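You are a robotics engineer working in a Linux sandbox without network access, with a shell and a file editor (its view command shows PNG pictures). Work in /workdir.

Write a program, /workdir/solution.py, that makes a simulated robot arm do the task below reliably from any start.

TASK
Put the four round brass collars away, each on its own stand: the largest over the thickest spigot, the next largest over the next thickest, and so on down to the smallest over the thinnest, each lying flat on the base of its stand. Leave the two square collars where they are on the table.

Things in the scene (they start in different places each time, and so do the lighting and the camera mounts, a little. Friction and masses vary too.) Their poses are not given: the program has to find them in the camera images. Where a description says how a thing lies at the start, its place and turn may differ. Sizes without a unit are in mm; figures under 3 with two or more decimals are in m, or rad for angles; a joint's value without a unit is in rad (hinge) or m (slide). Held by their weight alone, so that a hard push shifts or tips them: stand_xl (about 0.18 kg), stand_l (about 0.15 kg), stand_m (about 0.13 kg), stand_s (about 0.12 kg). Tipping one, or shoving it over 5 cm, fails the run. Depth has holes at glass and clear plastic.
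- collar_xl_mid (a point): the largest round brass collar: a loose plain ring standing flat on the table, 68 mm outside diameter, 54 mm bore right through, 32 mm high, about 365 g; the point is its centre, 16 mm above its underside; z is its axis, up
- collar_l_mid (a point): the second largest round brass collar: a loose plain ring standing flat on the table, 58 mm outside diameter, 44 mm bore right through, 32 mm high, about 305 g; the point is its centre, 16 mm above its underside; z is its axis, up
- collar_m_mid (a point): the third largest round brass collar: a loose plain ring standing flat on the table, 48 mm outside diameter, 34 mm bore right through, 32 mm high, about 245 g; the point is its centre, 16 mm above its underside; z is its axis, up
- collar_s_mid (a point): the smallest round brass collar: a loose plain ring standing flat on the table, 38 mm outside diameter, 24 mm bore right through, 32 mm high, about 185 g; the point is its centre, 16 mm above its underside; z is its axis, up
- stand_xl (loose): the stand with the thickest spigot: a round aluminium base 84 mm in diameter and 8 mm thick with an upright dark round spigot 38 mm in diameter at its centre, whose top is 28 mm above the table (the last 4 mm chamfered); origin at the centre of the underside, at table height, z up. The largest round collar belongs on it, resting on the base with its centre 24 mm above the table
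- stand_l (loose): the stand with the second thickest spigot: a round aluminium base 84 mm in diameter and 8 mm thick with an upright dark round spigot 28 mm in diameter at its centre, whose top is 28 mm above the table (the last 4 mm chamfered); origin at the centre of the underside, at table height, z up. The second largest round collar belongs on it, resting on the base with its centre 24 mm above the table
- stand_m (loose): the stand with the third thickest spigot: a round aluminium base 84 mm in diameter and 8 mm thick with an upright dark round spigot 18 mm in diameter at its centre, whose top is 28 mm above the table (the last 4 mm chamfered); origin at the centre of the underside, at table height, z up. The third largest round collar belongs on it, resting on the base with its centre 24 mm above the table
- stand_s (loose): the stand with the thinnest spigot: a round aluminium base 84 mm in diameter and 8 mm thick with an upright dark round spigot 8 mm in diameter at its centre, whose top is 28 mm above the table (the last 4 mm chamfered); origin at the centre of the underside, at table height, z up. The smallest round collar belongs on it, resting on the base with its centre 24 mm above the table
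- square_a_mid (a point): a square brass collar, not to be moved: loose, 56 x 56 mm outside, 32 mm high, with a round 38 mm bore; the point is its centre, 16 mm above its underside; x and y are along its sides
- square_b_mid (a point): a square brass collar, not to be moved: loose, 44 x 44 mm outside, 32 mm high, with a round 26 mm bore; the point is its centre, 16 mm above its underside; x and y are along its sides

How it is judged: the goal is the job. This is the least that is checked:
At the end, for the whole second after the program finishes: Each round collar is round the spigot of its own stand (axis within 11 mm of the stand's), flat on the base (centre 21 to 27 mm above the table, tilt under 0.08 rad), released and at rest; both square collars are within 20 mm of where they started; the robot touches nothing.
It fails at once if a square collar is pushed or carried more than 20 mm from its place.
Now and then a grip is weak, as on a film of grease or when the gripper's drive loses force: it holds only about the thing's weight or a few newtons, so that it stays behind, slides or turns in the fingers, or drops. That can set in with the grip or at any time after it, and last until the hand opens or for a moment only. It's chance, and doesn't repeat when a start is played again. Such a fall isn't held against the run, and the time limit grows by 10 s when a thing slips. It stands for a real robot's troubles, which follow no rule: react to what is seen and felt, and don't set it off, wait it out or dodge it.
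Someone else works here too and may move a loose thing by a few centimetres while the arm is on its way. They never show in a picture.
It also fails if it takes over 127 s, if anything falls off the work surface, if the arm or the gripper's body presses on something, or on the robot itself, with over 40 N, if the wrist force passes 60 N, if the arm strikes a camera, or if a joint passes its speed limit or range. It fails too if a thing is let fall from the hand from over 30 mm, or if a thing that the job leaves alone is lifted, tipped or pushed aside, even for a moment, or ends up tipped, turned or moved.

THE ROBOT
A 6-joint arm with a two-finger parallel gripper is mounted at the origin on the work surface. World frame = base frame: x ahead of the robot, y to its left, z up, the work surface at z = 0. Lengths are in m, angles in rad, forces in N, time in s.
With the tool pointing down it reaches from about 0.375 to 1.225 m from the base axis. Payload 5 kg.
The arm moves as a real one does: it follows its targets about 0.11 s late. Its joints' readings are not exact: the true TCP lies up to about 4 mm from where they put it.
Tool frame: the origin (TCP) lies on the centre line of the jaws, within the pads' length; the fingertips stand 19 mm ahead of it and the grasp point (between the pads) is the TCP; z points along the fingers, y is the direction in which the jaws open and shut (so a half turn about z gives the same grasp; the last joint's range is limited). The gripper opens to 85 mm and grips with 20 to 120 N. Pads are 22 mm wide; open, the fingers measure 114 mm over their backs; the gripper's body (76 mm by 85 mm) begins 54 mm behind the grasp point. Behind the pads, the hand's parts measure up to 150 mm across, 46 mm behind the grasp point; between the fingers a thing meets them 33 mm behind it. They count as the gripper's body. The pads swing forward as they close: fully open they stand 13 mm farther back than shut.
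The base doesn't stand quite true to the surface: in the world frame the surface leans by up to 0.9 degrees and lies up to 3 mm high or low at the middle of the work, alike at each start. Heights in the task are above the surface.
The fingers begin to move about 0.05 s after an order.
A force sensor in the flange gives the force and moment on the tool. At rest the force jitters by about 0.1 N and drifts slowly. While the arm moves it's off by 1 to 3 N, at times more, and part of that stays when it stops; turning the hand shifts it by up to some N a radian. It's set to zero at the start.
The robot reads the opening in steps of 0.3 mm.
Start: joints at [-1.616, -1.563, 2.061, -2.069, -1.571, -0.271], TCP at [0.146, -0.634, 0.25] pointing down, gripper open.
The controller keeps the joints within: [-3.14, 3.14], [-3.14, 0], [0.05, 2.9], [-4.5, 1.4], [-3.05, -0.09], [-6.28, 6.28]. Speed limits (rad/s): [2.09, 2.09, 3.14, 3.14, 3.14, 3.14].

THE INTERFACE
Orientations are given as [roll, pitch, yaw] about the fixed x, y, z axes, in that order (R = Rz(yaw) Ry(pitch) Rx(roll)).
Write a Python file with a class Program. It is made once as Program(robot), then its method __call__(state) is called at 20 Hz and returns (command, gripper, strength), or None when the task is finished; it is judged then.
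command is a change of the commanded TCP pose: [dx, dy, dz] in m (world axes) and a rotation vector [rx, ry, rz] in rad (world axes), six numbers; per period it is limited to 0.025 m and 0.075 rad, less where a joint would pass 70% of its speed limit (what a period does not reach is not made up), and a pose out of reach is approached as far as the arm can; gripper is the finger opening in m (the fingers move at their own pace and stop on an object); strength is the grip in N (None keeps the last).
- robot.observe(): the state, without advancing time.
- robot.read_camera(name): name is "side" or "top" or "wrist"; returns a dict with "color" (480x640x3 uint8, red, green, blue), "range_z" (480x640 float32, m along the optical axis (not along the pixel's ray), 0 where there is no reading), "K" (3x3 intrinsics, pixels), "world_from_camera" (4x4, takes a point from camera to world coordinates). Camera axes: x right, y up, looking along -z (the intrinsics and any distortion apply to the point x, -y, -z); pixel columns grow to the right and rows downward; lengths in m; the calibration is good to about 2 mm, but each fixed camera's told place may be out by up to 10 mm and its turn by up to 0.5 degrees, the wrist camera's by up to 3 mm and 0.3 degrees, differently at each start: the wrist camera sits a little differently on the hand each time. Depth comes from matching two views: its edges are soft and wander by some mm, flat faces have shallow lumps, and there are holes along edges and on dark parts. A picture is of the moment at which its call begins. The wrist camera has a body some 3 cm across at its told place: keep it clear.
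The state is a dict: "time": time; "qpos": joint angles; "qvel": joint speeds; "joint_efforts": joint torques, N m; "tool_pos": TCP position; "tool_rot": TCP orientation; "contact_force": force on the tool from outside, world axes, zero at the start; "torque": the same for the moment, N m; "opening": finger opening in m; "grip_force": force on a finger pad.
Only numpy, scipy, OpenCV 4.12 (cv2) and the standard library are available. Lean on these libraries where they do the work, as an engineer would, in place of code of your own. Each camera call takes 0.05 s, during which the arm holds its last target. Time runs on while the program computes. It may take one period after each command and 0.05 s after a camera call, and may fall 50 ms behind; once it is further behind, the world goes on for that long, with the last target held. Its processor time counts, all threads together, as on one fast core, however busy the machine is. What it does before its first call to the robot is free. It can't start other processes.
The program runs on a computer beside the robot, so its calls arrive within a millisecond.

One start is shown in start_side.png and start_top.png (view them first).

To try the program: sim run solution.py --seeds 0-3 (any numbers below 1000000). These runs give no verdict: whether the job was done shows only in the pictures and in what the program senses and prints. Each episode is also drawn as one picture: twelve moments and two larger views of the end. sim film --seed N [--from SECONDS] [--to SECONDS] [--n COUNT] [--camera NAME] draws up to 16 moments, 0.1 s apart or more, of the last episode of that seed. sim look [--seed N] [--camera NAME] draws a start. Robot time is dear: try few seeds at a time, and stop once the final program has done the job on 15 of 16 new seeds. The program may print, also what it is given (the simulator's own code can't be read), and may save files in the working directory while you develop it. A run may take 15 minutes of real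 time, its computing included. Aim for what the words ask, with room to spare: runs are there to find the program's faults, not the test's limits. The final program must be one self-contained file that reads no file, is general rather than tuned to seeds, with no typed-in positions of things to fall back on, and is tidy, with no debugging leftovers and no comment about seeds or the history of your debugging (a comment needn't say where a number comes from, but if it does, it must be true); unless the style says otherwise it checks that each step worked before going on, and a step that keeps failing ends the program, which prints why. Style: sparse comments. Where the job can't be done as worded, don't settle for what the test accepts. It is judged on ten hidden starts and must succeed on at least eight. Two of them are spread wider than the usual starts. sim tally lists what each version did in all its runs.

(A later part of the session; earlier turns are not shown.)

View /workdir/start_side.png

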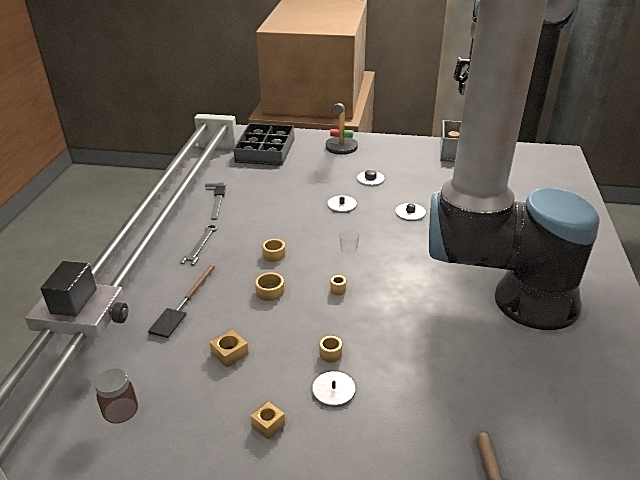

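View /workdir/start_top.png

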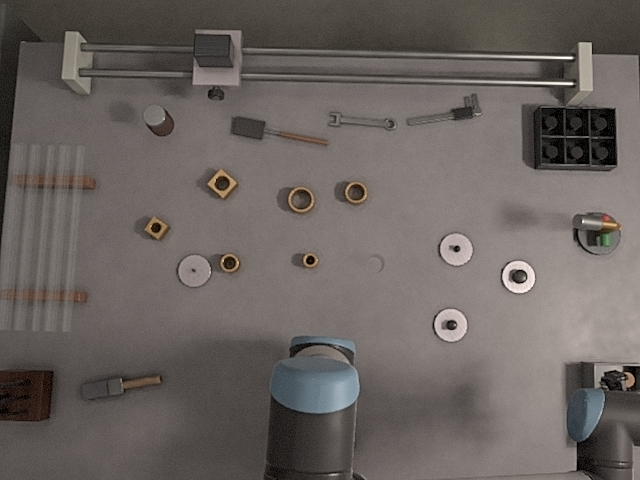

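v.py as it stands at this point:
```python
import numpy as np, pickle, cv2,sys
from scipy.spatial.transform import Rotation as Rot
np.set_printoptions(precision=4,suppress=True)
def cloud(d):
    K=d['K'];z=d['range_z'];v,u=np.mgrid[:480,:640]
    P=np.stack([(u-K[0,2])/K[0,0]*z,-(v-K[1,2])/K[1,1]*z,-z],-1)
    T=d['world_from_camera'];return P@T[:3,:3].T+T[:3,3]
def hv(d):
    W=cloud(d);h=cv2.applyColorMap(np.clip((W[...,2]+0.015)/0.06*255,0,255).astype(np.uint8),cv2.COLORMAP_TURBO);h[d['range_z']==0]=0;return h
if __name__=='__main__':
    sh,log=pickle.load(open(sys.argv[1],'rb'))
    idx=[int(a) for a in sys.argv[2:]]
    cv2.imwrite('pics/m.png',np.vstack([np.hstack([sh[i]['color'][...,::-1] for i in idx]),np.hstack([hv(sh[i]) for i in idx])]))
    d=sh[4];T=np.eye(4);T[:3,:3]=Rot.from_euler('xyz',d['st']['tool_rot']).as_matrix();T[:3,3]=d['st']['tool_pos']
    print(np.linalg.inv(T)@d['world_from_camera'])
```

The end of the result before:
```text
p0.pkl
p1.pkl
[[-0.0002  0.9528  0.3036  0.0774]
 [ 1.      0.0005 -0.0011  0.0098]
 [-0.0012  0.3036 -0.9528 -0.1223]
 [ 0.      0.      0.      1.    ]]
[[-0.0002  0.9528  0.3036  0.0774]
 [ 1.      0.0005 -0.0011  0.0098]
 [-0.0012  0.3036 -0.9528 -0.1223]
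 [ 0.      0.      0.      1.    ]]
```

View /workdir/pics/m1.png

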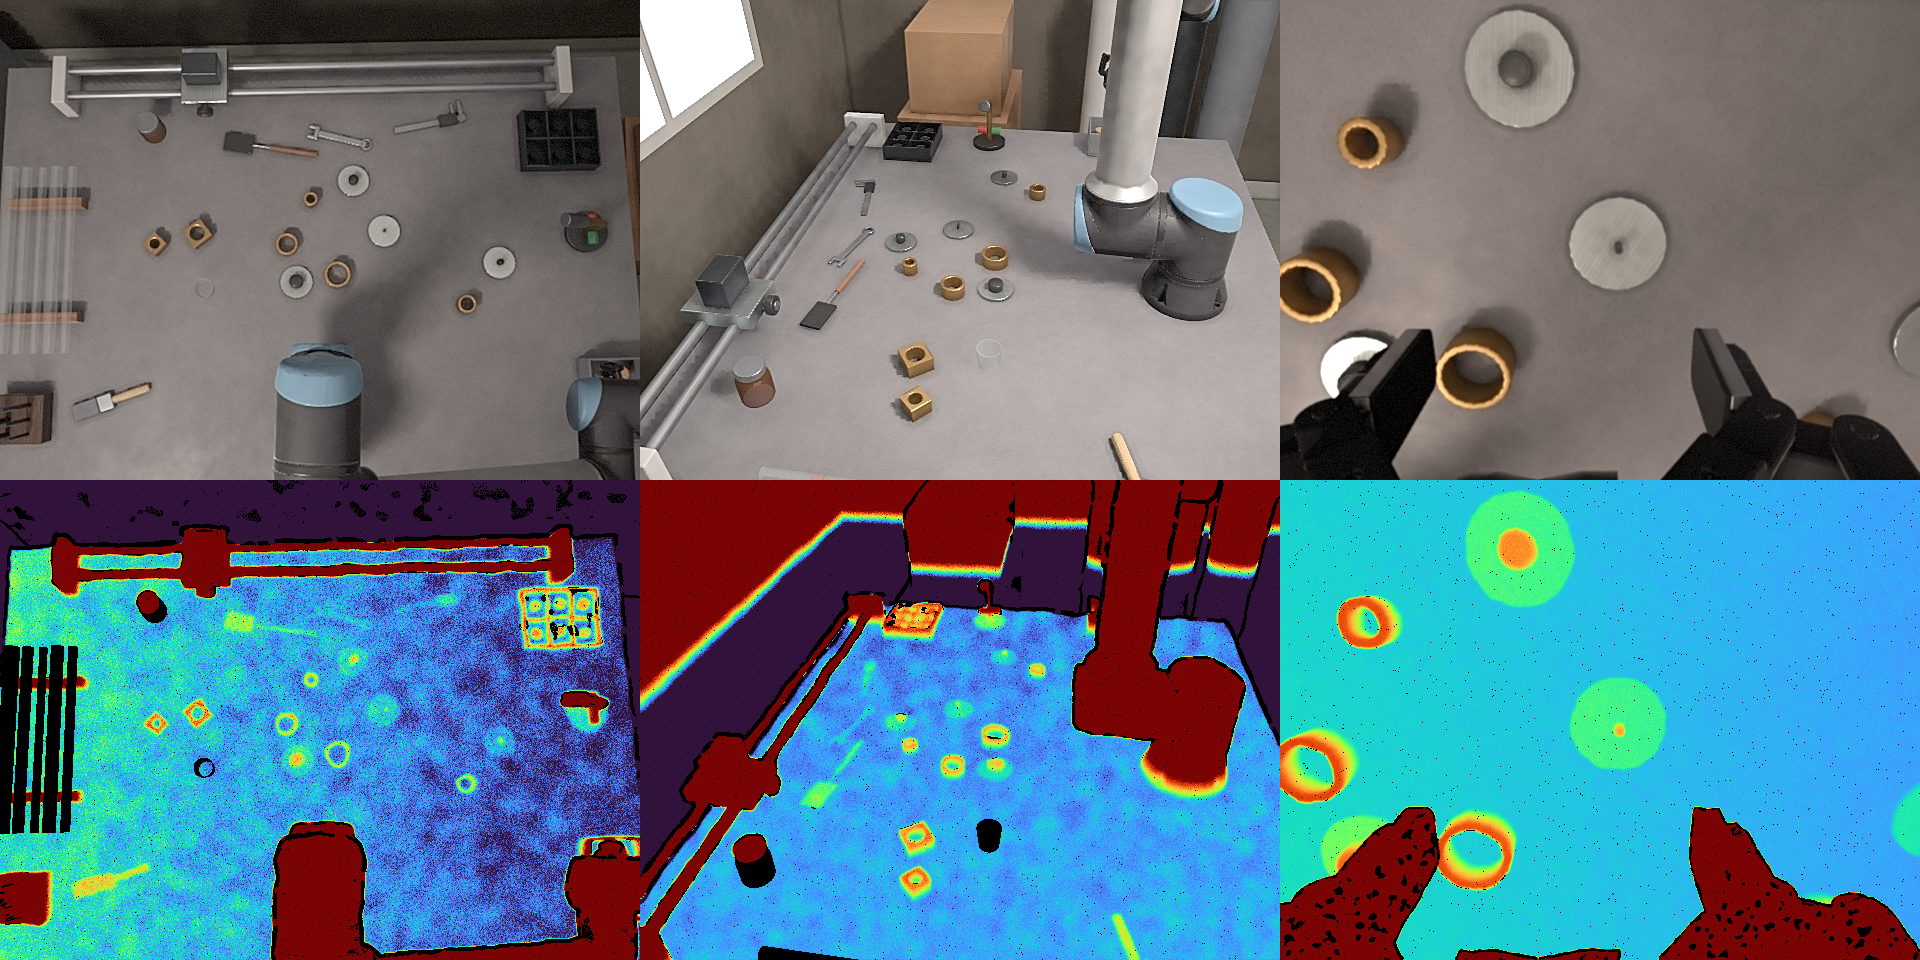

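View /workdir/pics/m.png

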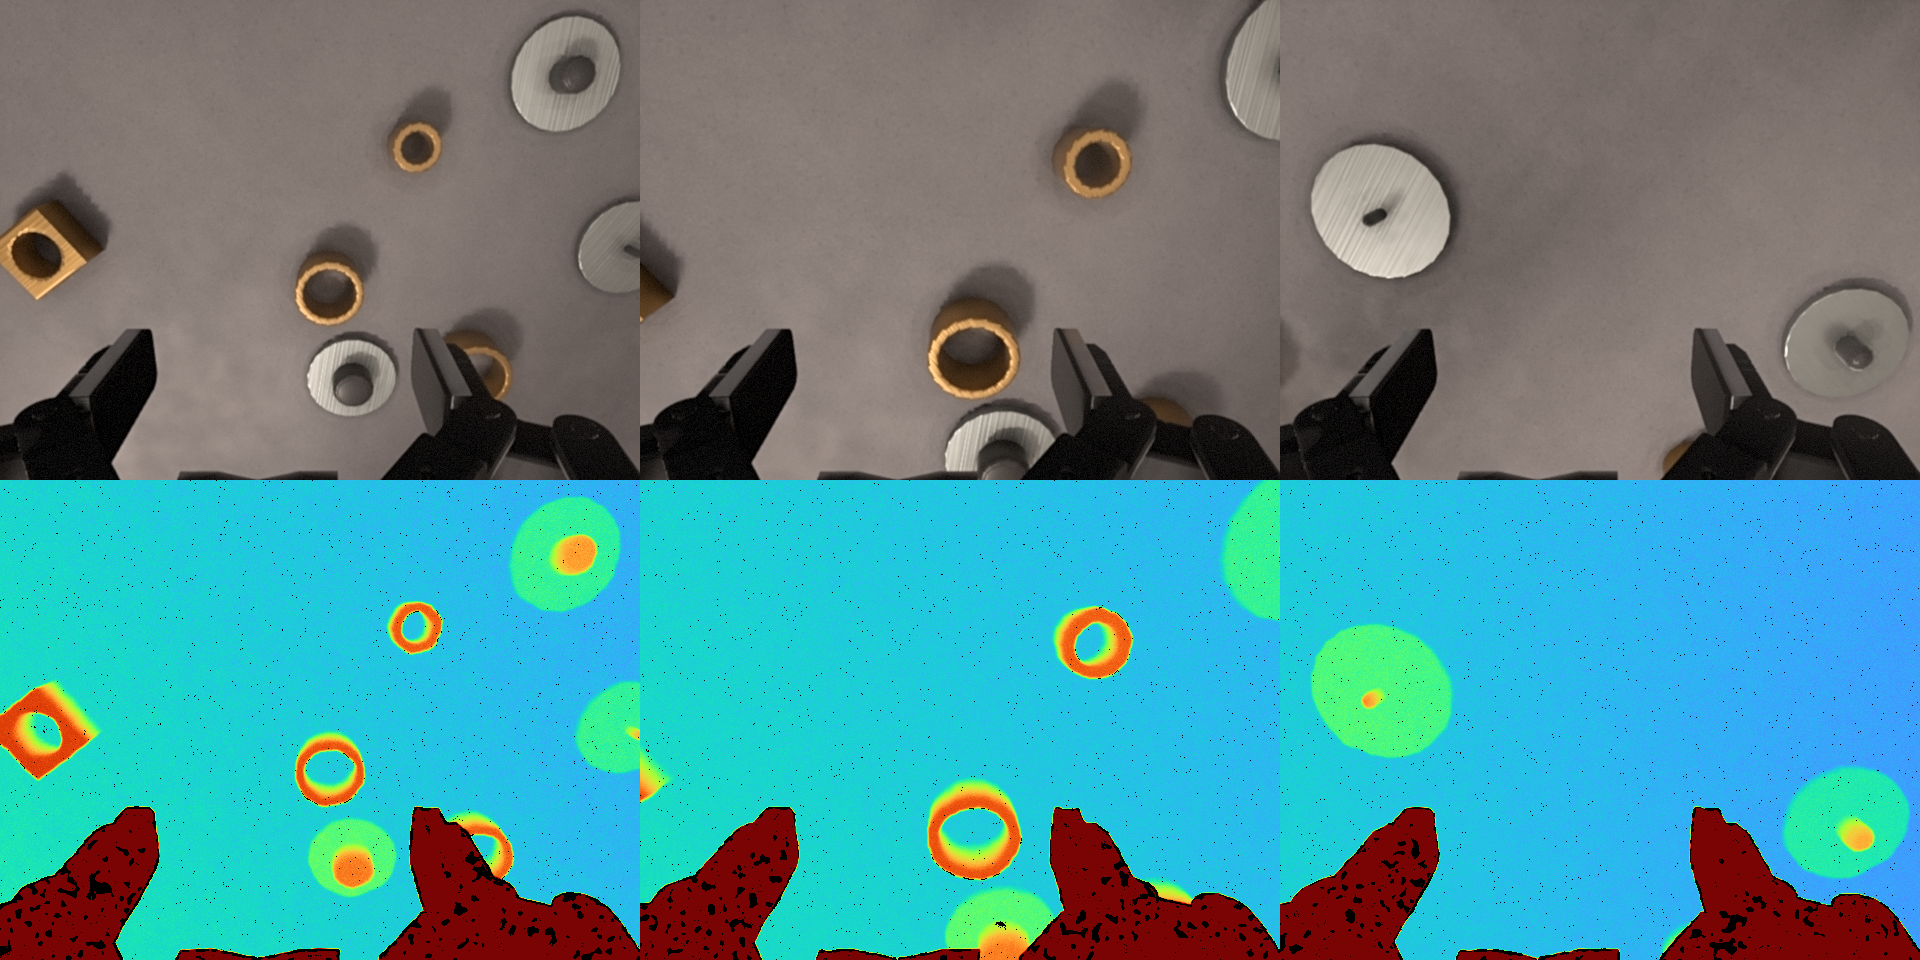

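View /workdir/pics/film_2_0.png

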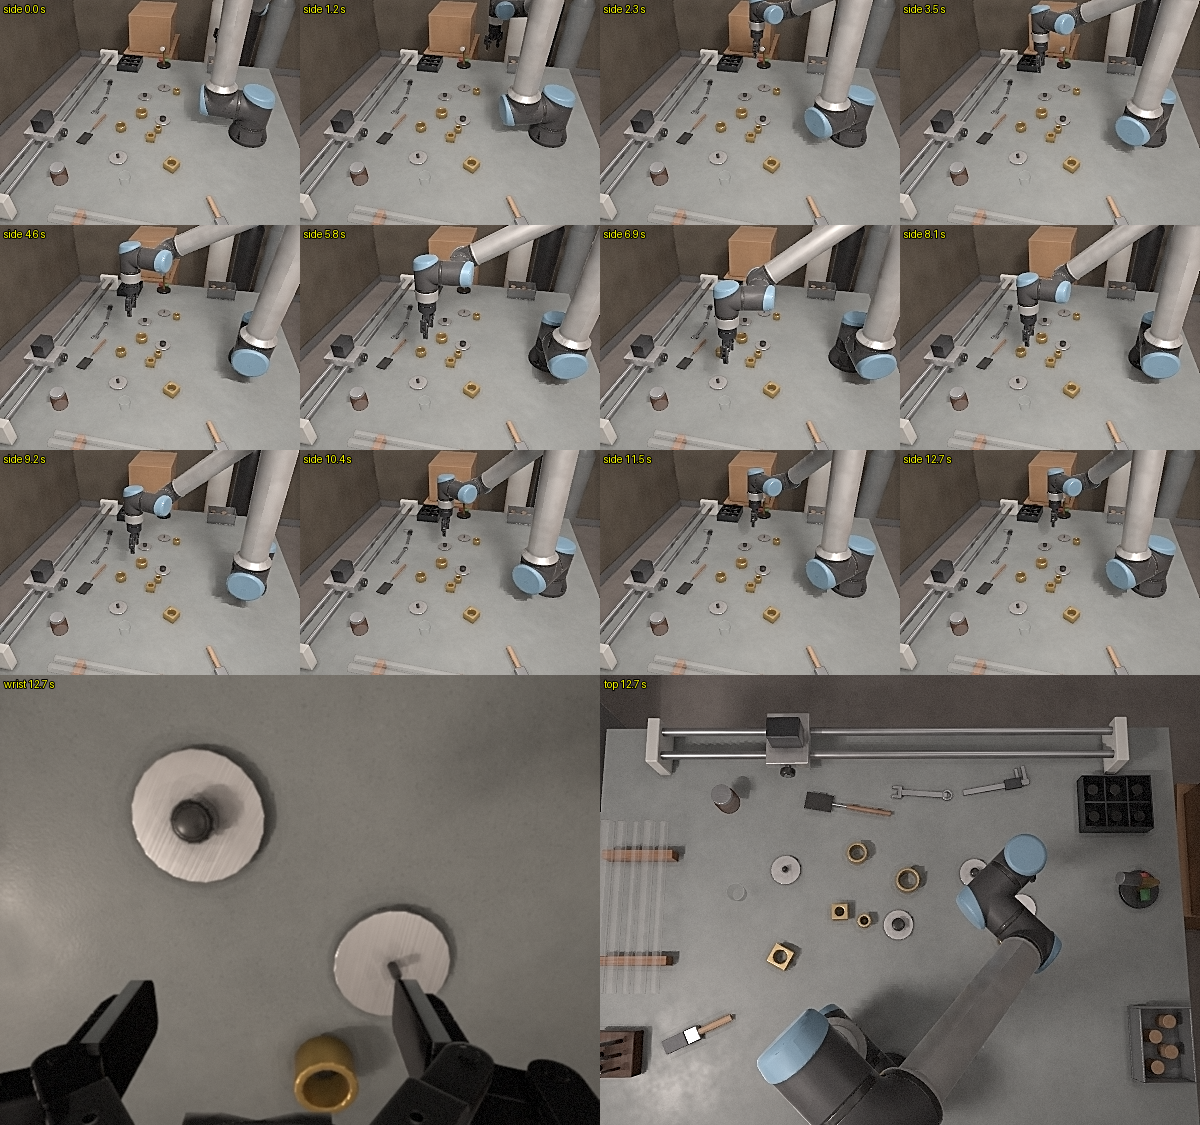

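```bash
cd /workdir; python3 v.py data/p1.pkl 0 6 7 >/dev/null; cat > a.py <<'EOF'
from v import *
for f in ('p0','p1'):
    sh,log=pickle.load(open(f'data/{f}.pkl','rb'))
    for i in (2,4,8):
        d=sh[i];W=cloud(d);R=Rot.from_euler('xyz',d['st']['tool_rot']).as_matrix();Q=(W-d['st']['tool_pos'])@R
        m=(d['range_z']>0)&(Q[...,2]<0.04)
        q=Q[m]*1000
        for sg in (-1,1):
            a=q[(q[:,1]*sg>30)]
            t=a[(a[:,2]>-12)&(a[:,2]<0)]
            print(f,i,sg,'tipz',np.percentile(a[:,2],[95,99,99.9]),'x',np.percentile(t[:,0],[2,50,98]),'y',np.percentile(t[:,1]*sg,[2,20,50,98]))
        ok=(d['range_z']>0)&(abs(W[...,2])<0.02)
        P=W[ok][::7]
        k=np.ones(len(P),bool)
        for t in (.004,.002,.0015,.0015):
            c=np.linalg.lstsq(np.c_[P[k,:2],np.ones(k.sum())],P[k,2],rcond=None)[0];r=P[:,2]-np.c_[P[:,:2],np.ones(len(P))]@c;k=abs(r)<t
        print('plane',c,r[k].std(), 'z at .6,0',c@[.6,0,1])
import matplotlib; matplotlib.use('Agg'); import matplotlib.pyplot as plt
fig,ax=plt.subplots(1,3,figsize=(18,6))
ax[0].plot(q[:,1],-q[:,2],',');ax[1].plot(q[:,0],-q[:,2],',');ax[2].plot(q[:,1],q[:,0],',')
for a in ax:a.set_aspect('equal');a.grid()
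plt.savefig('pics/m1.png')
EOF
python3 a.py
```

View /workdir/pics/m.png

```text
p0 2 -1 tipz [ 0.2067  7.9759 29.7252] x [-13.1776   3.8112   9.7509] y [44.1762 44.5456 44.9172 59.9173]
p0 2 1 tipz [-4.0444  5.6314 31.7062] x [-15.2629   5.4759   9.7277] y [40.3438 40.6205 42.0621 58.5341]
plane [0.0063 0.0114 0.0038] 0.0006693293226176436 z at .6,0 0.007560524526656943
p0 4 -1 tipz [-0.5778  7.6098 32.2353] x [-15.6362   3.9521   9.693 ] y [44.0661 44.4904 44.8624 61.9902]
p0 4 1 tipz [-4.4301  5.2351 30.1805] x [-13.9375   5.4956   9.748 ] y [40.0726 40.4023 41.2814 56.5234]
plane [-0.0024  0.0105  0.0037] 0.0006712271260718543 z at .6,0 0.002277651096890579
p0 8 -1 tipz [ 0.5378 10.9388 33.3251] x [-14.932    4.6856   9.7443] y [44.0142 44.4092 44.7939 60.6218]
p0 8 1 tipz [-3.7807  7.611  34.3544] x [-14.4469   5.4347   9.7662] y [40.1264 40.4036 41.5968 56.4274]
plane [-0.0046  0.0084  0.0036] 0.0006245517834528793 z at .6,0 0.0008566254247599279
p1 2 -1 tipz [-1.7885 10.5007 31.7791] x [-16.5853   4.4726   9.099 ] y [41.2684 41.6778 42.0823 58.4054]
p1 2 1 tipz [-4.8001  4.6931 29.7907] x [-18.4587   4.866    8.9956] y [43.2724 43.6166 44.5978 68.3755]
plane [0.0093 0.0118 0.0038] 0.0006696795370185965 z at .6,0 0.009342547102658414
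p1 4 -1 tipz [-0.3914 10.4709 36.6847] x [-15.3071   3.637    9.0249] y [41.1215 41.4647 41.8427 58.411 ]
p1 4 1 tipz [-3.5511  6.0608 33.7903] x [-17.2003   4.9006   9.1323] y [43.1213 43.4274 44.069  66.1281]
plane [-0.0021  0.0134  0.0042] 0.0006711541016512095 z at .6,0 0.002912183216486222
p1 8 -1 tipz [-0.136  11.0807 36.2072] x [-15.8247   4.2992   9.1306] y [41.0934 41.4503 41.8564 56.8402]
p1 8 1 tipz [-3.2225  6.4028 31.8536] x [-16.3605   4.8191   9.2815] y [43.1277 43.416  43.831  65.0468]
plane [-0.0044  0.0115  0.0034] 0.000629955848805681 z at .6,0 0.000819748226494769
Traceback (most recent call last):
  File "/workdir/a.py", line 18, in <module>
    import matplotlib; matplotlib.use('Agg'); import matplotlib.pyplot as plt
    ^^^^^^^^^^^^^^^^^
ModuleNotFoundError: No module named 'matplotlib'
```

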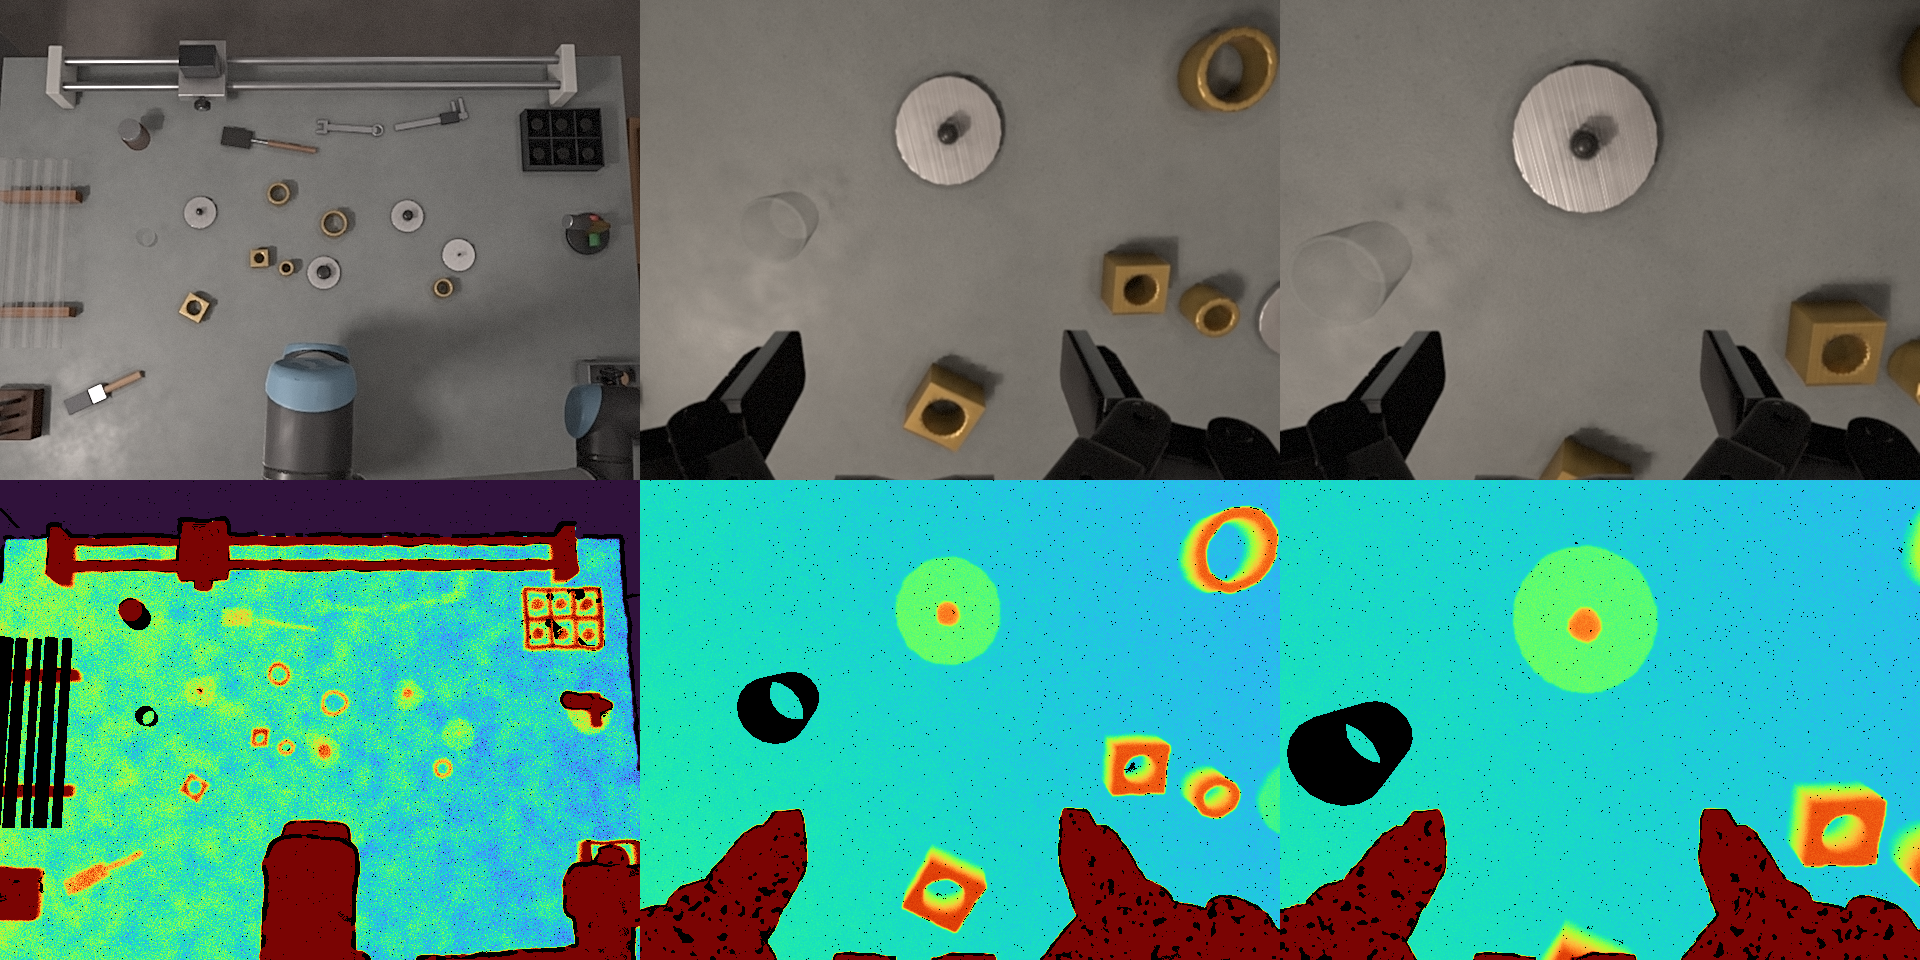

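```bash
cd /workdir; cat > a.py <<'EOF'
from v import *
from scipy.optimize import least_squares
sh,log=pickle.load(open('data/p0.pkl','rb'))
d=sh[8];W=cloud(d);R=Rot.from_euler('xyz',d['st']['tool_rot']).as_matrix();Q=(W-d['st']['tool_pos'])@R
q=Q[(d['range_z']>0)&(Q[...,2]<0.04)]*1000
def pl(a,b):
    im=np.full((700,800,3),255,np.uint8)
    for k in range(-100,101,10):
        c=(200,200,200) if k else (0,0,255)
        cv2.line(im,(400+4*k,0),(400+4*k,700),c);cv2.line(im,(0,450+4*k),(800,450+4*k),c)
    im[np.clip((450+4*b).astype(int),0,699),np.clip((400+4*a).astype(int),0,799)]=0
    return im
cv2.imwrite('pics/m1.png',np.hstack([pl(q[:,1],q[:,2]),pl(q[:,0],q[:,2])]))
sh,log=pickle.load(open('data/p1.pkl','rb'))
for i in (6,7):
    d=sh[i];m=cv2.morphologyEx((d['range_z']==0).astype(np.uint8),cv2.MORPH_OPEN,np.ones((5,5)))
    m[320:]=0
    c=max(cv2.findContours(m,0,1)[0],key=cv2.contourArea)[:,0].astype(float)
    K=d['K'];T=d['world_from_camera'];ray=np.c_[(c[:,0]-K[0,2])/K[0,0],-(c[:,1]-K[1,2])/K[1,1],-np.ones(len(c))]@T[:3,:3].T;o=T[:3,3]
    def res(p):
        s=np.linspace(0,1,20)[:,None];z=0.005+s*p[4]
        xy=o[:2]+((z-o[2])/ray[:,2])[...,None]*ray[:,:2]
        return (np.linalg.norm(xy-p[:2],axis=-1)-(p[2]+(p[3]-p[2])*s)).min(0)
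    xy=(o[:2]+((0.03-o[2])/ray[:,2])[...,None]*ray[:,:2]).mean(0)
    r=least_squares(res,[*xy,.02,.02,.05]);print(r.x,r.fun.std())
for d in sh[3:7]:
    hsv=cv2.cvtColor(d['color'],cv2.COLOR_RGB2HSV);W=cloud(d);m=(W[...,2]>0.034)&(W[...,2]<0.045)&(d['range_z']>0)
    t=(abs(W[...,2])<0.008)&(d['range_z']>0)
    print(np.percentile(hsv[m],[2,10,50,90,98],axis=0).T,np.percentile(hsv[t],[2,50,98],axis=0).T)
EOF
python3 a.py
```

View /workdir/pics/m1.png

```text
[0.5342 0.4306 0.0206 0.0255 0.0472] 0.00025167424356864585
[0.5355 0.4305 0.0207 0.0252 0.0473] 0.0008162366974940304
[[ 16.    16.    18.    20.    20.04]
 [ 19.92  21.    23.    29.2  139.04]
 [ 86.    89.8  107.   130.2  139.84]] [[ 14.  18.  20.]
 [ 24.  27.  32.]
 [ 87. 119. 155.]]
[[ 17.  18.  18.  19.  22.]
 [ 23. 105. 125. 164. 203.]
 [ 83. 111. 212. 255. 255.]] [[ 13.  18.  20.]
 [ 24.  26.  44.]
 [ 69. 122. 152.]]
[[ 17.    18.    18.    18.    18.  ]
 [ 24.   119.   133.   142.   155.  ]
 [120.08 147.   188.   212.   221.92]] [[ 16.  18.  20.]
 [ 24.  26.  51.]
 [ 71. 125. 158.]]
[[ 17.   17.   18.   18.   18. ]
 [ 24.  125.  141.  150.  163. ]
 [108.  128.  156.  179.  201.8]] [[ 16.  18.  20.]
 [ 24.  27.  46.]
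 [ 68. 120. 151.]]
```

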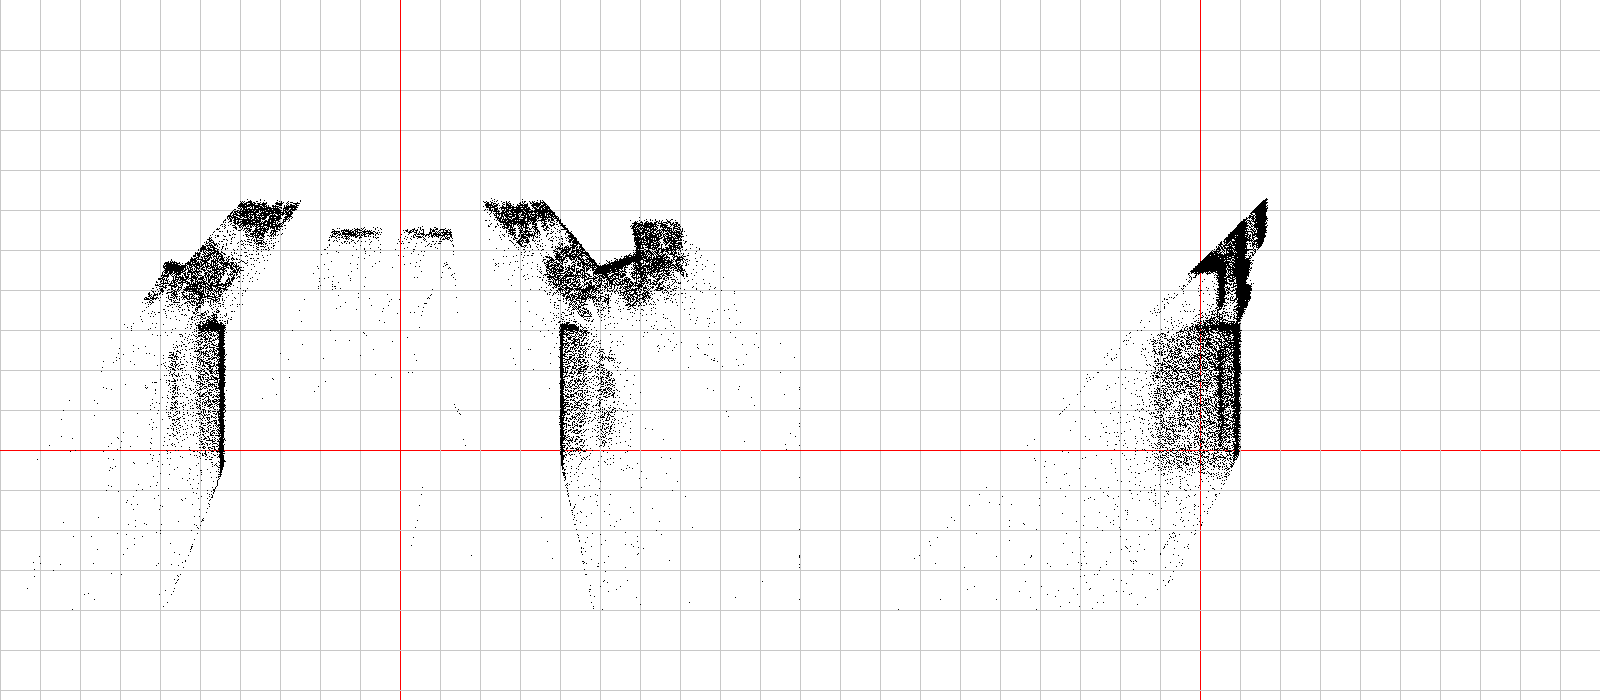

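```bash
cd /workdir; cat > part1.py <<'EOF'
"""Puts four round brass collars on their stands, guided by the wrist camera.

Tool poses are arrays [x, y, z, yaw, pitch]; pitch 0 points straight down.
Collars and stands are indexed 0..3 from the largest to the smallest.
"""
from collections import namedtuple

import cv2
import numpy as np
from scipy.optimize import least_squares
from scipy.spatial.transform import Rotation

cv2.setNumThreads(1)

NAMES = ("largest", "second largest", "third largest", "smallest")
COLLAR_RADIUS = (0.034, 0.029, 0.024, 0.019)
SPIGOT_RADIUS = np.array([0.019, 0.014, 0.009, 0.004])
WALL = 0.007
HALF_HEIGHT = 0.016
BASE_RADIUS = 0.042
BASE_HEIGHT = 0.008
GLASS_HEIGHT = 0.06  # assumed, as depth does not show glass

PERIOD = 0.05
TIME_LIMIT = 127.0
MAX_OPENING = 0.085
GRIP = 80.0
SURVEY_HEIGHT = 0.33
HOVER_HEIGHT = 0.14
CARRY_CLEARANCE = 0.054
MIN_REACH = 0.385
MAX_FAILURES = 6
UP = np.array([0.0, 0.0, 1.0])

Ring = namedtuple("Ring", "centre axis")


class StepFailed(Exception):
    pass


def unit(v):
    return v / np.linalg.norm(v)


def angle_between(a, b):
    return np.arccos(min(1.0, abs(a @ b)))


def gap_xy(a, b):
    return np.hypot(a[0] - b[0], a[1] - b[1])


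def disc(radius):
    return cv2.getStructuringElement(cv2.MORPH_ELLIPSE, (2 * radius + 1,) * 2)


def grow(mask, radius):
    return cv2.dilate(mask.astype(np.uint8), disc(radius)) > 0


def despeckle(mask, radius):
    return cv2.morphologyEx(mask.astype(np.uint8), cv2.MORPH_OPEN, disc(radius)) > 0


def thin_out(points, count):
    return points[np.linspace(0, len(points) - 1, min(count, len(points))).astype(int)]


def box_distance(*excess):
    """Signed distance to a box, from how far a point lies beyond its faces on each axis."""
    excess = np.array(excess)
    return np.linalg.norm(np.maximum(excess, 0), axis=0) + np.minimum(excess.max(axis=0), 0)


def ring_distance(points, ring, k, solid=False):
    offset = points - ring.centre
    along = offset @ ring.axis
    radial = np.sqrt(np.maximum((offset ** 2).sum(axis=1) - along ** 2, 0)) - COLLAR_RADIUS[k]
    if not solid:
        radial = np.abs(radial + WALL / 2) - WALL / 2
    return box_distance(radial, np.abs(along) - HALF_HEIGHT)


def fit_ring(points, guess, k):
    """Fits collar k to the points; returns it and the share of the nearby points it explains."""
    near = thin_out(points[ring_distance(points, guess, k, solid=True) < 0.012], 400)
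    if len(near) < 100:
        return guess, 0.0
    across = np.linalg.svd(guess.axis[None])[2][1:]

    def ring_at(p):
        return Ring(guess.centre + p[:3], unit(guess.axis + p[3:] @ across / COLLAR_RADIUS[k]))

    fit = least_squares(lambda p: 1000 * ring_distance(near, ring_at(p / 1000), k), np.zeros(5),
                        loss="soft_l1", f_scale=0.7, ftol=1e-3, max_nfev=25)
    ring = ring_at(fit.x / 1000)
    near = points[ring_distance(points, ring, k, solid=True) < 0.008]
    if len(near) < 100:
        return ring, 0.0
    return ring, np.mean(np.abs(ring_distance(near, ring, k)) < 0.0016)


def circle_peaks(xy, bands, threshold, count, cell=0.002):
    """Centres where the points best fill the given (inner radius, outer radius, weight) bands."""
    if len(xy) < 20:
        return
    corner = xy.min(axis=0) - 0.05
    cells = np.rint((xy - corner) / cell).astype(int)
    image = np.zeros(cells.max(axis=0) + 26, np.float32)
    image[tuple(cells.T)] = 1
    radius = np.hypot(*np.mgrid[-24:25, -24:25]) * cell
    kernel = np.zeros(radius.shape, np.float32)
    for inner, outer, weight in bands:
        band = (radius >= inner) & (radius <= outer)
        kernel[band] = weight / band.sum()
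    votes = cv2.filter2D(image, -1, kernel, borderType=cv2.BORDER_CONSTANT)
    for _ in range(count):
        _, best, _, (col, row) = cv2.minMaxLoc(votes)
        if best < threshold:
            return
        yield corner + cell * np.array([row, col])
        cv2.circle(votes, (col, row), 18, 0, -1)


class View:
    """One wrist picture as world points, with their heights above the table seen in it."""

    def __init__(self, picture, tool_pos, tool_rot):
        self.tool_pos, self.tool_rot = tool_pos, tool_rot
        pose = picture["world_from_camera"]
        self.eye = pose[:3, 3]
        self.focal = picture["K"][0, 0]
        self.projection = picture["K"] @ np.diag([1, -1, -1]) @ pose[:3, :3].T
        depth = cv2.medianBlur(picture["range_z"], 3)
        rows, cols = np.indices(depth.shape, dtype=np.float32)
        self.points = cv2.transform(cv2.merge([cols * depth, rows * depth, depth]),
                                    np.c_[np.linalg.inv(self.projection), self.eye])
        self.hole = depth == 0
        step = cv2.morphologyEx(depth, cv2.MORPH_GRADIENT, disc(1))
        self.solid = ~self.hole & (step < 0.001 + 7 * depth / self.focal)

        self.plane = self.fit_table()
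        self.height = cv2.transform(self.points, np.array([[*-self.plane[:2], 1, -self.plane[2]]]))
        self.table = ~self.hole & (np.abs(self.height) < 0.003)

        colour = picture["color"]
        grey = np.median(colour[::8, ::8][self.table[::8, ::8]], axis=0)
        hue, saturation, self.brightness = cv2.split(cv2.cvtColor(
            cv2.transform(colour, np.diag(80 / np.maximum(grey, 1))), cv2.COLOR_RGB2HSV))
        self.brass = (hue > 8) & (hue < 35) & (saturation > 70) & (self.brightness > 12)
        raised_brass = self.brass & self.solid & (self.height > 0.003)
        self.brass_points = self.points[raised_brass].astype(float)
        self.brass_heights = self.height[raised_brass]

    def fit_table(self):
        points = self.points[::6, ::6][self.solid[::6, ::6]].astype(float)
        points = points[np.abs(points[:, 2]) < 0.03]
        if len(points) < 200:
            raise StepFailed("the wrist camera does not see the table")
        design = np.c_[points[:, :2], np.ones(len(points))]
        plane = np.array([0, 0, np.percentile(points[:, 2], 35)])
        for tolerance in (0.005, 0.003, 0.002, 0.0015):
            keep = np.abs(points[:, 2] - design @ plane) < tolerance
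            plane = np.linalg.lstsq(design[keep], points[keep, 2], rcond=None)[0]
        return plane

    def on_table(self, xy, height=0.0):
        return np.array([xy[0], xy[1], self.plane @ [xy[0], xy[1], 1] + height])

    def homography(self, height):
        """Takes (x, y, 1) at a height above the table to pixels."""
        lift = np.array([[1, 0, 0], [0, 1, 0], self.plane + [0, 0, height]])
        return self.projection @ (lift - np.outer(self.eye, [0, 0, 1]))

    def hand_mask(self):
        local = cv2.transform(self.points, np.c_[self.tool_rot.T, -self.tool_rot.T @ self.tool_pos])
        hand = cv2.inRange(local, (-0.06, -0.11, -0.09), (0.045, 0.11, 0.025)) > 0
        return grow(hand & self.solid, 9)

    def shows_enough(self, ring, k):
        """Whether the collar's points cover most of the outline it should have."""
        pixel = np.linalg.norm(ring.centre - self.eye) / self.focal
        seen = np.sum(np.abs(ring_distance(self.brass_points, ring, k)) < 0.002) * pixel ** 2
        slant = angle_between(ring.axis, unit(ring.centre - self.eye))
        radius = COLLAR_RADIUS[k]
        expected = (np.pi * (2 * radius - WALL) * WALL * np.cos(slant)
                    + 4 * radius * HALF_HEIGHT * np.sin(slant))
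        return seen > 0.5 * expected

    def upright_ring(self, k):
        tops = self.brass_points[(self.brass_heights > 0.028) & (self.brass_heights < 0.044)]
        outer, inner = COLLAR_RADIUS[k], COLLAR_RADIUS[k] - WALL
        bands = [(inner, outer, 1), (inner - 0.005, inner - 0.002, -0.7),
                 (outer + 0.002, outer + 0.006, -0.7)]
        for xy in circle_peaks(tops[:, :2], bands, 0.45, 2):
            top = np.percentile(tops[np.linalg.norm(tops[:, :2] - xy, axis=1) < outer, 2], 70)
            ring, share = fit_ring(self.brass_points, Ring(np.r_[xy, top - HALF_HEIGHT], UP), k)
            if share > 0.85 and self.shows_enough(ring, k):
                return ring
        return None

    def fallen_ring(self, k, others):
        """Collar k in any attitude, among the brass that the other collars do not explain."""
        loose = self.brass & self.solid & (self.height > 0.003) & (self.height < 0.11)
        for j, ring in others.items():
            loose[loose] = ring_distance(self.points[loose], ring, j, solid=True) > 0.003
        count, labels = cv2.connectedComponents(grow(despeckle(loose, 1), 6).astype(np.uint8))
        radius, best, best_share = COLLAR_RADIUS[k], None, 0.85
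        for label in range(1, count):
            points = self.points[loose & (labels == label)].astype(float)
            if len(points) < 300:
                continue
            points = thin_out(points, 1500)
            middle = (points.min(axis=0) + points.max(axis=0)) / 2
            for tilt, turns in ((np.pi / 2, range(0, 180, 30)), (0.5, range(0, 360, 60))):
                middle[2] = points[:, 2].max() - radius * np.sin(tilt) - HALF_HEIGHT * np.cos(tilt)
                for turn in np.radians(turns):
                    axis = Rotation.from_euler("yz", [tilt, turn]).apply(UP)
                    ring, share = fit_ring(points, Ring(middle.copy(), axis), k)
                    share *= np.mean(ring_distance(points, ring, k) < 0.004) > 0.4
                    if share > best_share and self.shows_enough(ring, k):
                        best, best_share = ring, share
        return best

    def stands(self):
        """Yields each stand's base-top centre and its index (None if the spigot is unclear)."""
        base = despeckle(~self.hole & ~self.brass & (np.abs(self.height - 0.0083) < 0.0033), 2)
        rim = base & grow(~base, 1) & grow(self.table, 4)
        if rim.sum() < 40:
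            return
        pixels = np.argwhere(rim)[None, :, ::-1].astype(float)
        rim = cv2.perspectiveTransform(pixels, np.linalg.inv(self.homography(BASE_HEIGHT)))[0]
        dark = self.solid & ~self.brass & (np.abs(self.height - 0.025) < 0.006)
        spigots = self.points[dark][:, :2]
        bands = [(BASE_RADIUS - 0.002, BASE_RADIUS + 0.002, 1)]
        for xy in circle_peaks(rim, bands, 0.1, 6):
            arc = rim[np.abs(np.linalg.norm(rim - xy, axis=1) - BASE_RADIUS) < 0.004]
            fit = least_squares(lambda c: np.linalg.norm(arc - c, axis=1) - BASE_RADIUS, xy,
                                loss="soft_l1", f_scale=0.0005)
            xy = fit.x
            arc = arc[np.abs(fit.fun) < 0.0013] - xy
            sectors = len(np.unique(np.degrees(np.arctan2(arc[:, 1], arc[:, 0])) // 10))
            if sectors < 8 or self.share_of(self.table, xy, 0.035, BASE_HEIGHT) > 0.05:
                continue
            spread = np.linalg.norm(spigots - xy, axis=1)
            spread = spread[spread < 0.024]
            index = None
            if sectors > 27 and len(spread) > 8:
                misfit = np.abs(SPIGOT_RADIUS - np.percentile(spread, 90))
                self.dbg = (np.percentile(spread, 90), len(spread), sectors)
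                index = int(misfit.argmin()) if misfit.min() < 0.0022 else None
            yield self.on_table(xy, BASE_HEIGHT), index

    def share_of(self, mask, xy, radius, height):
        turns = np.linspace(0, 2 * np.pi, 60, endpoint=False)
        circle = xy + radius * np.c_[np.cos(turns), np.sin(turns)]
        cols, rows = cv2.perspectiveTransform(circle[None], self.homography(height))[0].T.astype(int)
        inside = (rows >= 0) & (rows < mask.shape[0]) & (cols >= 0) & (cols < mask.shape[1])
        return mask[rows[inside], cols[inside]].sum() / len(turns)

    def glass_mask(self, hand):
        """Outlines of glassware: wide holes in the depth that are not dark."""
        holes = despeckle(self.hole & ~hand & (self.brightness > 35), 1).astype(np.uint8)
        least_area = (0.015 * self.focal / self.eye[2]) ** 2
        mask = np.zeros_like(holes)
        for contour in cv2.findContours(holes, cv2.RETR_EXTERNAL, cv2.CHAIN_APPROX_SIMPLE)[0]:
            if cv2.contourArea(contour) > least_area:
                cv2.fillConvexPoly(mask, cv2.convexHull(contour), 1)
        return mask > 0


class HeightMap:
    """Heights of whatever stands on the table, on a grid."""

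    CELL = 0.003
    CORNER = np.array([-0.3, -1.2])
    SHAPE = (530, 800)

    def __init__(self):
        self.opaque = np.zeros(self.SHAPE, np.float32)
        self.glass = np.zeros(self.SHAPE, bool)
        self.heights = self.opaque
        self.planes = []

    def cells(self, xy):
        index = np.rint((xy - self.CORNER) / self.CELL).astype(int)
        return tuple(np.clip(index[..., i], 0, self.SHAPE[i] - 1) for i in (0, 1))

    def table_z(self, xy):
        """Table level from the latest view taken near xy."""
        _, plane = min(self.planes[::-1], key=lambda seen: max(gap_xy(seen[0], xy), 0.15))
        return plane @ [xy[0], xy[1], 1]

    def add(self, view):
        self.planes.append((view.tool_pos, view.plane))
        hand = view.hand_mask()
        use = view.solid & ~hand
        use[1::2, ::2] = use[::2, 1::2] = False
        fresh = np.full(self.SHAPE, -1, np.float32)
        np.maximum.at(fresh, self.cells(view.points[use][:, :2]), np.maximum(view.height[use], 0))
        self.opaque = np.where(fresh < 0, self.opaque, fresh)

        def warp(mask, height):
            grid = [[0, self.CELL, self.CORNER[0]], [self.CELL, 0, self.CORNER[1]], [0, 0, 1]]
            return cv2.warpPerspective(mask.astype(np.uint8), view.homography(height) @ grid,
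                                       self.SHAPE[::-1], flags=cv2.WARP_INVERSE_MAP) > 0

        # An upright glass stands where its outline covers both its foot and its upper part.
        glass = view.glass_mask(hand)
        self.glass &= ~(warp(~hand & ~view.hole & ~grow(glass, 12), 0.02) & (fresh >= 0))
        if glass.any():
            self.glass |= grow(warp(glass, 0) & warp(glass, 0.035), 2)
        self.heights = np.maximum(self.opaque, self.glass * np.float32(GLASS_HEIGHT))

    def erase(self, centre, radius):
        row, col = self.cells(centre[:2])
        for layer in (self.opaque, self.heights):
            cv2.circle(layer, (int(col), int(row)), int(radius / self.CELL) + 1, 0, -1)

    def obstacles(self, centre, reach):
        """Top points of everything near the centre."""
        raised = self.heights > 0.004
        xy = self.CORNER + self.CELL * np.argwhere(raised)
        points = np.c_[xy, self.heights[raised] + self.table_z(centre)]
        return points[np.linalg.norm(xy - centre[:2], axis=1) < reach]

    def highest_within(self, radius):
        return cv2.dilate(self.heights, disc(int(radius / self.CELL)))
EOF
cat > t1.py <<'EOF'
import pickle,time,sys
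from part1 import *
np.set_printoptions(precision=4,suppress=True)
for f in sys.argv[1:]:
    sh,log=pickle.load(open(f,'rb')); M=HeightMap()
    for i,d in enumerate(sh):
        if d['name']!='wrist': continue
        t=time.process_time()
        v=View(d,d['st']['tool_pos'],Rotation.from_euler('xyz',d['st']['tool_rot']).as_matrix());t1=time.process_time()
        R={k:v.upright_ring(k) for k in range(4)};t2=time.process_time()
        S=[(c,k,v.dbg if k is not None else getattr(v,'dbg',0)) for c,k in v.stands()];t3=time.process_time()
        M.add(v);t4=time.process_time()
        print(i,np.diff([t,t1,t2,t3,t4]))
        for k,r in R.items():
            if r: print('  ring',k,r.centre,r.axis,r.centre[2]-v.on_table(r.centre)[2],fit_ring(v.brass_points,r,k)[1])
        for s in S: print('  stand',*s)
    cv2.imwrite('pics/map_'+f[-6:-4]+'.png',cv2.applyColorMap(np.clip(M.heights[150:430,130:670]/0.07*255,0,255).astype(np.uint8),cv2.COLORMAP_TURBO)[::-1,::-1].repeat(2,0).repeat(2,1))
EOF
OMP_NUM_THREADS=1 OPENBLAS_NUM_THREADS=1 python3 t1.py data/p0.pkl data/p1.pkl
```

View /workdir/pics/map_p1.png

```text
2 [0.2523 0.1215 0.0034 0.0723]
3 [0.112  0.0491 0.0449 0.0416]
  ring 2 [ 0.3615 -0.3817  0.0149] [-0.012  -0.0014  0.9999] 0.015476986316733603 0.991727493917275
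  stand [ 0.4707 -0.4774  0.0064] 2 (np.float64(0.007765555286221429), 287, 35)
  stand [ 0.562  -0.1767  0.0097] 3 (np.float64(0.0030542452615436016), 74, 34)
4 [0.0545 0.0986 0.0628 0.0404]
  ring 0 [ 0.4437 -0.0484  0.0177] [ 0.0068 -0.0119  0.9999] 0.015505116568152993 0.9889536667689476
  ring 1 [0.5269 0.0826 0.019 ] [ 0.0018 -0.0228  0.9997] 0.01569726769812749 1.0
  ring 3 [0.6465 0.018  0.0182] [ 0.0058 -0.0034  1.    ] 0.01579809349316256 1.0
  stand [ 0.6994 -0.0984  0.009 ] 1 (np.float64(0.012605795494382743), 1100, 35)
  stand [ 0.56   -0.1763  0.0085] 3 (np.float64(0.0037031434176065833), 59, 35)
  stand [0.4299 0.0581 0.0113] None (np.float64(0.0037031434176065833), 59, 35)
  stand [ 0.4699 -0.4772  0.0056] None (np.float64(0.0037031434176065833), 59, 35)
5 [0.0203 0.132  0.0447 0.0382]
  ring 1 [0.5246 0.0811 0.0178] [ 0.0016 -0.0104  0.9999] 0.015904800829410256 0.9982978723404256
  ring 3 [0.644  0.0166 0.0168] [ 0.0024 -0.0154  0.9999] 0.01591790110410795 0.9852670349907919
  stand [ 0.6973 -0.0985  0.0076] 1 (np.float64(0.012583478771778364), 1170, 35)
  stand [0.4278 0.0583 0.0102] 0 (np.float64(0.017287206012680204), 1133, 35)
  stand [ 0.5584 -0.1763  0.0076] None (np.float64(0.017287206012680204), 1133, 35)
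6 [0.044  0.0989 0.0215 0.0469]
  ring 1 [0.5235 0.08   0.017 ] [ 0.0007 -0.0045  1.    ] 0.01575429793446126 0.9975124378109452
  stand [0.4261 0.0582 0.0097] 0 (np.float64(0.017007388948724337), 1334, 34)
7 [0.0265 0.0898 0.0212 0.0436]
  stand [0.4275 0.0586 0.0096] None 0
8 [0.0163 0.0749 0.0264 0.0398]
  ring 1 [0.5255 0.0807 0.0177] [-0.0019 -0.0101  0.9999] 0.015792655437950866 1.0
  ring 3 [0.6453 0.0162 0.0167] [ 0.0024 -0.0141  0.9999] 0.01593351800489185 0.9996462681287585
  stand [0.4291 0.0575 0.0101] None 0
  stand [ 0.6986 -0.0989  0.0076] None 0
9 [0.0193 0.0794 0.026  0.0281]
  ring 0 [ 0.4439 -0.0491  0.0174] [-0.0118 -0.0075  0.9999] 0.015520290728995382 0.9997741133950757
  ring 1 [0.527  0.0817 0.0188] [-0.0031 -0.0122  0.9999] 0.015880097314178537 1.0
  ring 3 [0.6469 0.0169 0.0179] [ 0.008  -0.0097  0.9999] 0.015954948592329463 0.9997643732327992
  stand [ 0.5605 -0.1767  0.0082] 3 (np.float64(0.003265250263286955), 125, 33)
  stand [ 0.7007 -0.0989  0.0086] None (np.float64(0.003265250263286955), 125, 33)
10 [0.0165 0.0001 0.0307 0.0308]
  stand [ 0.471  -0.4778  0.006 ] 2 (np.float64(0.008028596560659516), 587, 36)
  stand [ 0.5618 -0.1776  0.0093] 3 (np.float64(0.0033386943160997806), 149, 36)
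2 [0.0283 0.0324 0.0039 0.0332]
3 [0.0279 0.0473 0.0332 0.0482]
  ring 2 [ 0.4059 -0.329   0.0159] [-0.0044 -0.0141  0.9999] 0.015623443040101645 0.9912323429128105
  stand [ 0.5972 -0.2442  0.0095] 1 (np.float64(0.012531658519244973), 945, 36)
  stand [ 0.4937 -0.3756  0.0076] 3 (np.float64(0.0030524089774284628), 44, 36)
4 [0.0209 0.1505 0.0501 0.049 ]
  ring 0 [ 0.5733 -0.051   0.018 ] [-0.0047 -0.0128  0.9999] 0.015676430040260817 0.9958519463943841
  ring 3 [0.4569 0.0726 0.02  ] [-0.0021 -0.0131  0.9999] 0.015812880898192293 0.9989832231825114
  stand [ 0.5953 -0.2439  0.0077] 1 (np.float64(0.012412769581073612), 827, 36)
  stand [ 0.492  -0.3751  0.0061] 3 (np.float64(0.002635927252234296), 54, 36)
  stand [ 0.4478 -0.0234  0.0109] None (np.float64(0.002635927252234296), 54, 36)
5 [0.0228 0.0775 0.0368 0.0256]
  ring 0 [ 0.5712 -0.0525  0.0159] [ 0.0024 -0.0111  0.9999] 0.01559569493158745 0.9959479015918958
  ring 1 [0.6512 0.0928 0.0175] [ 0.0009 -0.0128  0.9999] 0.015897599797371757 0.9913217623497997
  ring 3 [0.4548 0.0713 0.018 ] [ 0.0145 -0.0192  0.9997] 0.01583035857340963 1.0
  stand [0.6058 0.2997 0.0122] 2 (np.float64(0.008389601450452946), 431, 36)
  stand [ 0.4451 -0.0242  0.0092] None (np.float64(0.008389601450452946), 431, 36)
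6 [0.0182 0.1007 0.0326 0.0346]
  ring 1 [0.6499 0.0912 0.0161] [ 0.0044 -0.0173  0.9998] 0.015862295672019393 0.9991536182818451
  ring 3 [0.4533 0.0694 0.0168] [ 0.0157 -0.011   0.9998] 0.015696038733892956 0.994300518134715
  stand [0.6041 0.2993 0.0104] 2 (np.float64(0.007607540844057552), 357, 36)
  stand [ 0.4449 -0.025   0.0082] None (np.float64(0.007607540844057552), 357, 36)
7 [0.0145 0.0346 0.0165 0.0378]
  stand [0.6049 0.2986 0.0104] 2 (np.float64(0.007747804109597057), 726, 36)
8 [0.0215 0.1096 0.0225 0.037 ]
  ring 0 [ 0.5718 -0.0531  0.0162] [ 0.0053 -0.012   0.9999] 0.015815367006620607 1.0
  ring 1 [0.6522 0.0917 0.0177] [ 0.0031 -0.0133  0.9999] 0.01602492540156771 0.9997131382673551
  ring 3 [0.4557 0.0704 0.0181] [ 0.0002 -0.0212  0.9998] 0.015800769307826028 0.9983649444081099
  stand [0.6073 0.2986 0.0122] None 0
9 [0.0179 0.0433 0.0347 0.0263]
  ring 0 [ 0.5734 -0.0519  0.0176] [ 0.0009 -0.017   0.9999] 0.01577923244208473 1.0
  stand [ 0.5957 -0.2448  0.0072] 1 (np.float64(0.012776889994354283), 1625, 36)
  stand [ 0.4483 -0.0247  0.0105] None (np.float64(0.012776889994354283), 1625, 36)
10 [0.0134 0.034  0.0363 0.0371]
  ring 2 [ 0.4056 -0.3299  0.0156] [-0.0051 -0.0148  0.9999] 0.015738427576021383 1.0
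  stand [ 0.5971 -0.2453  0.0089] 1 (np.float64(0.012684446219120163), 1791, 36)
  stand [ 0.4936 -0.3765  0.0071] 3 (np.float64(0.0034024372890649173), 81, 32)
```

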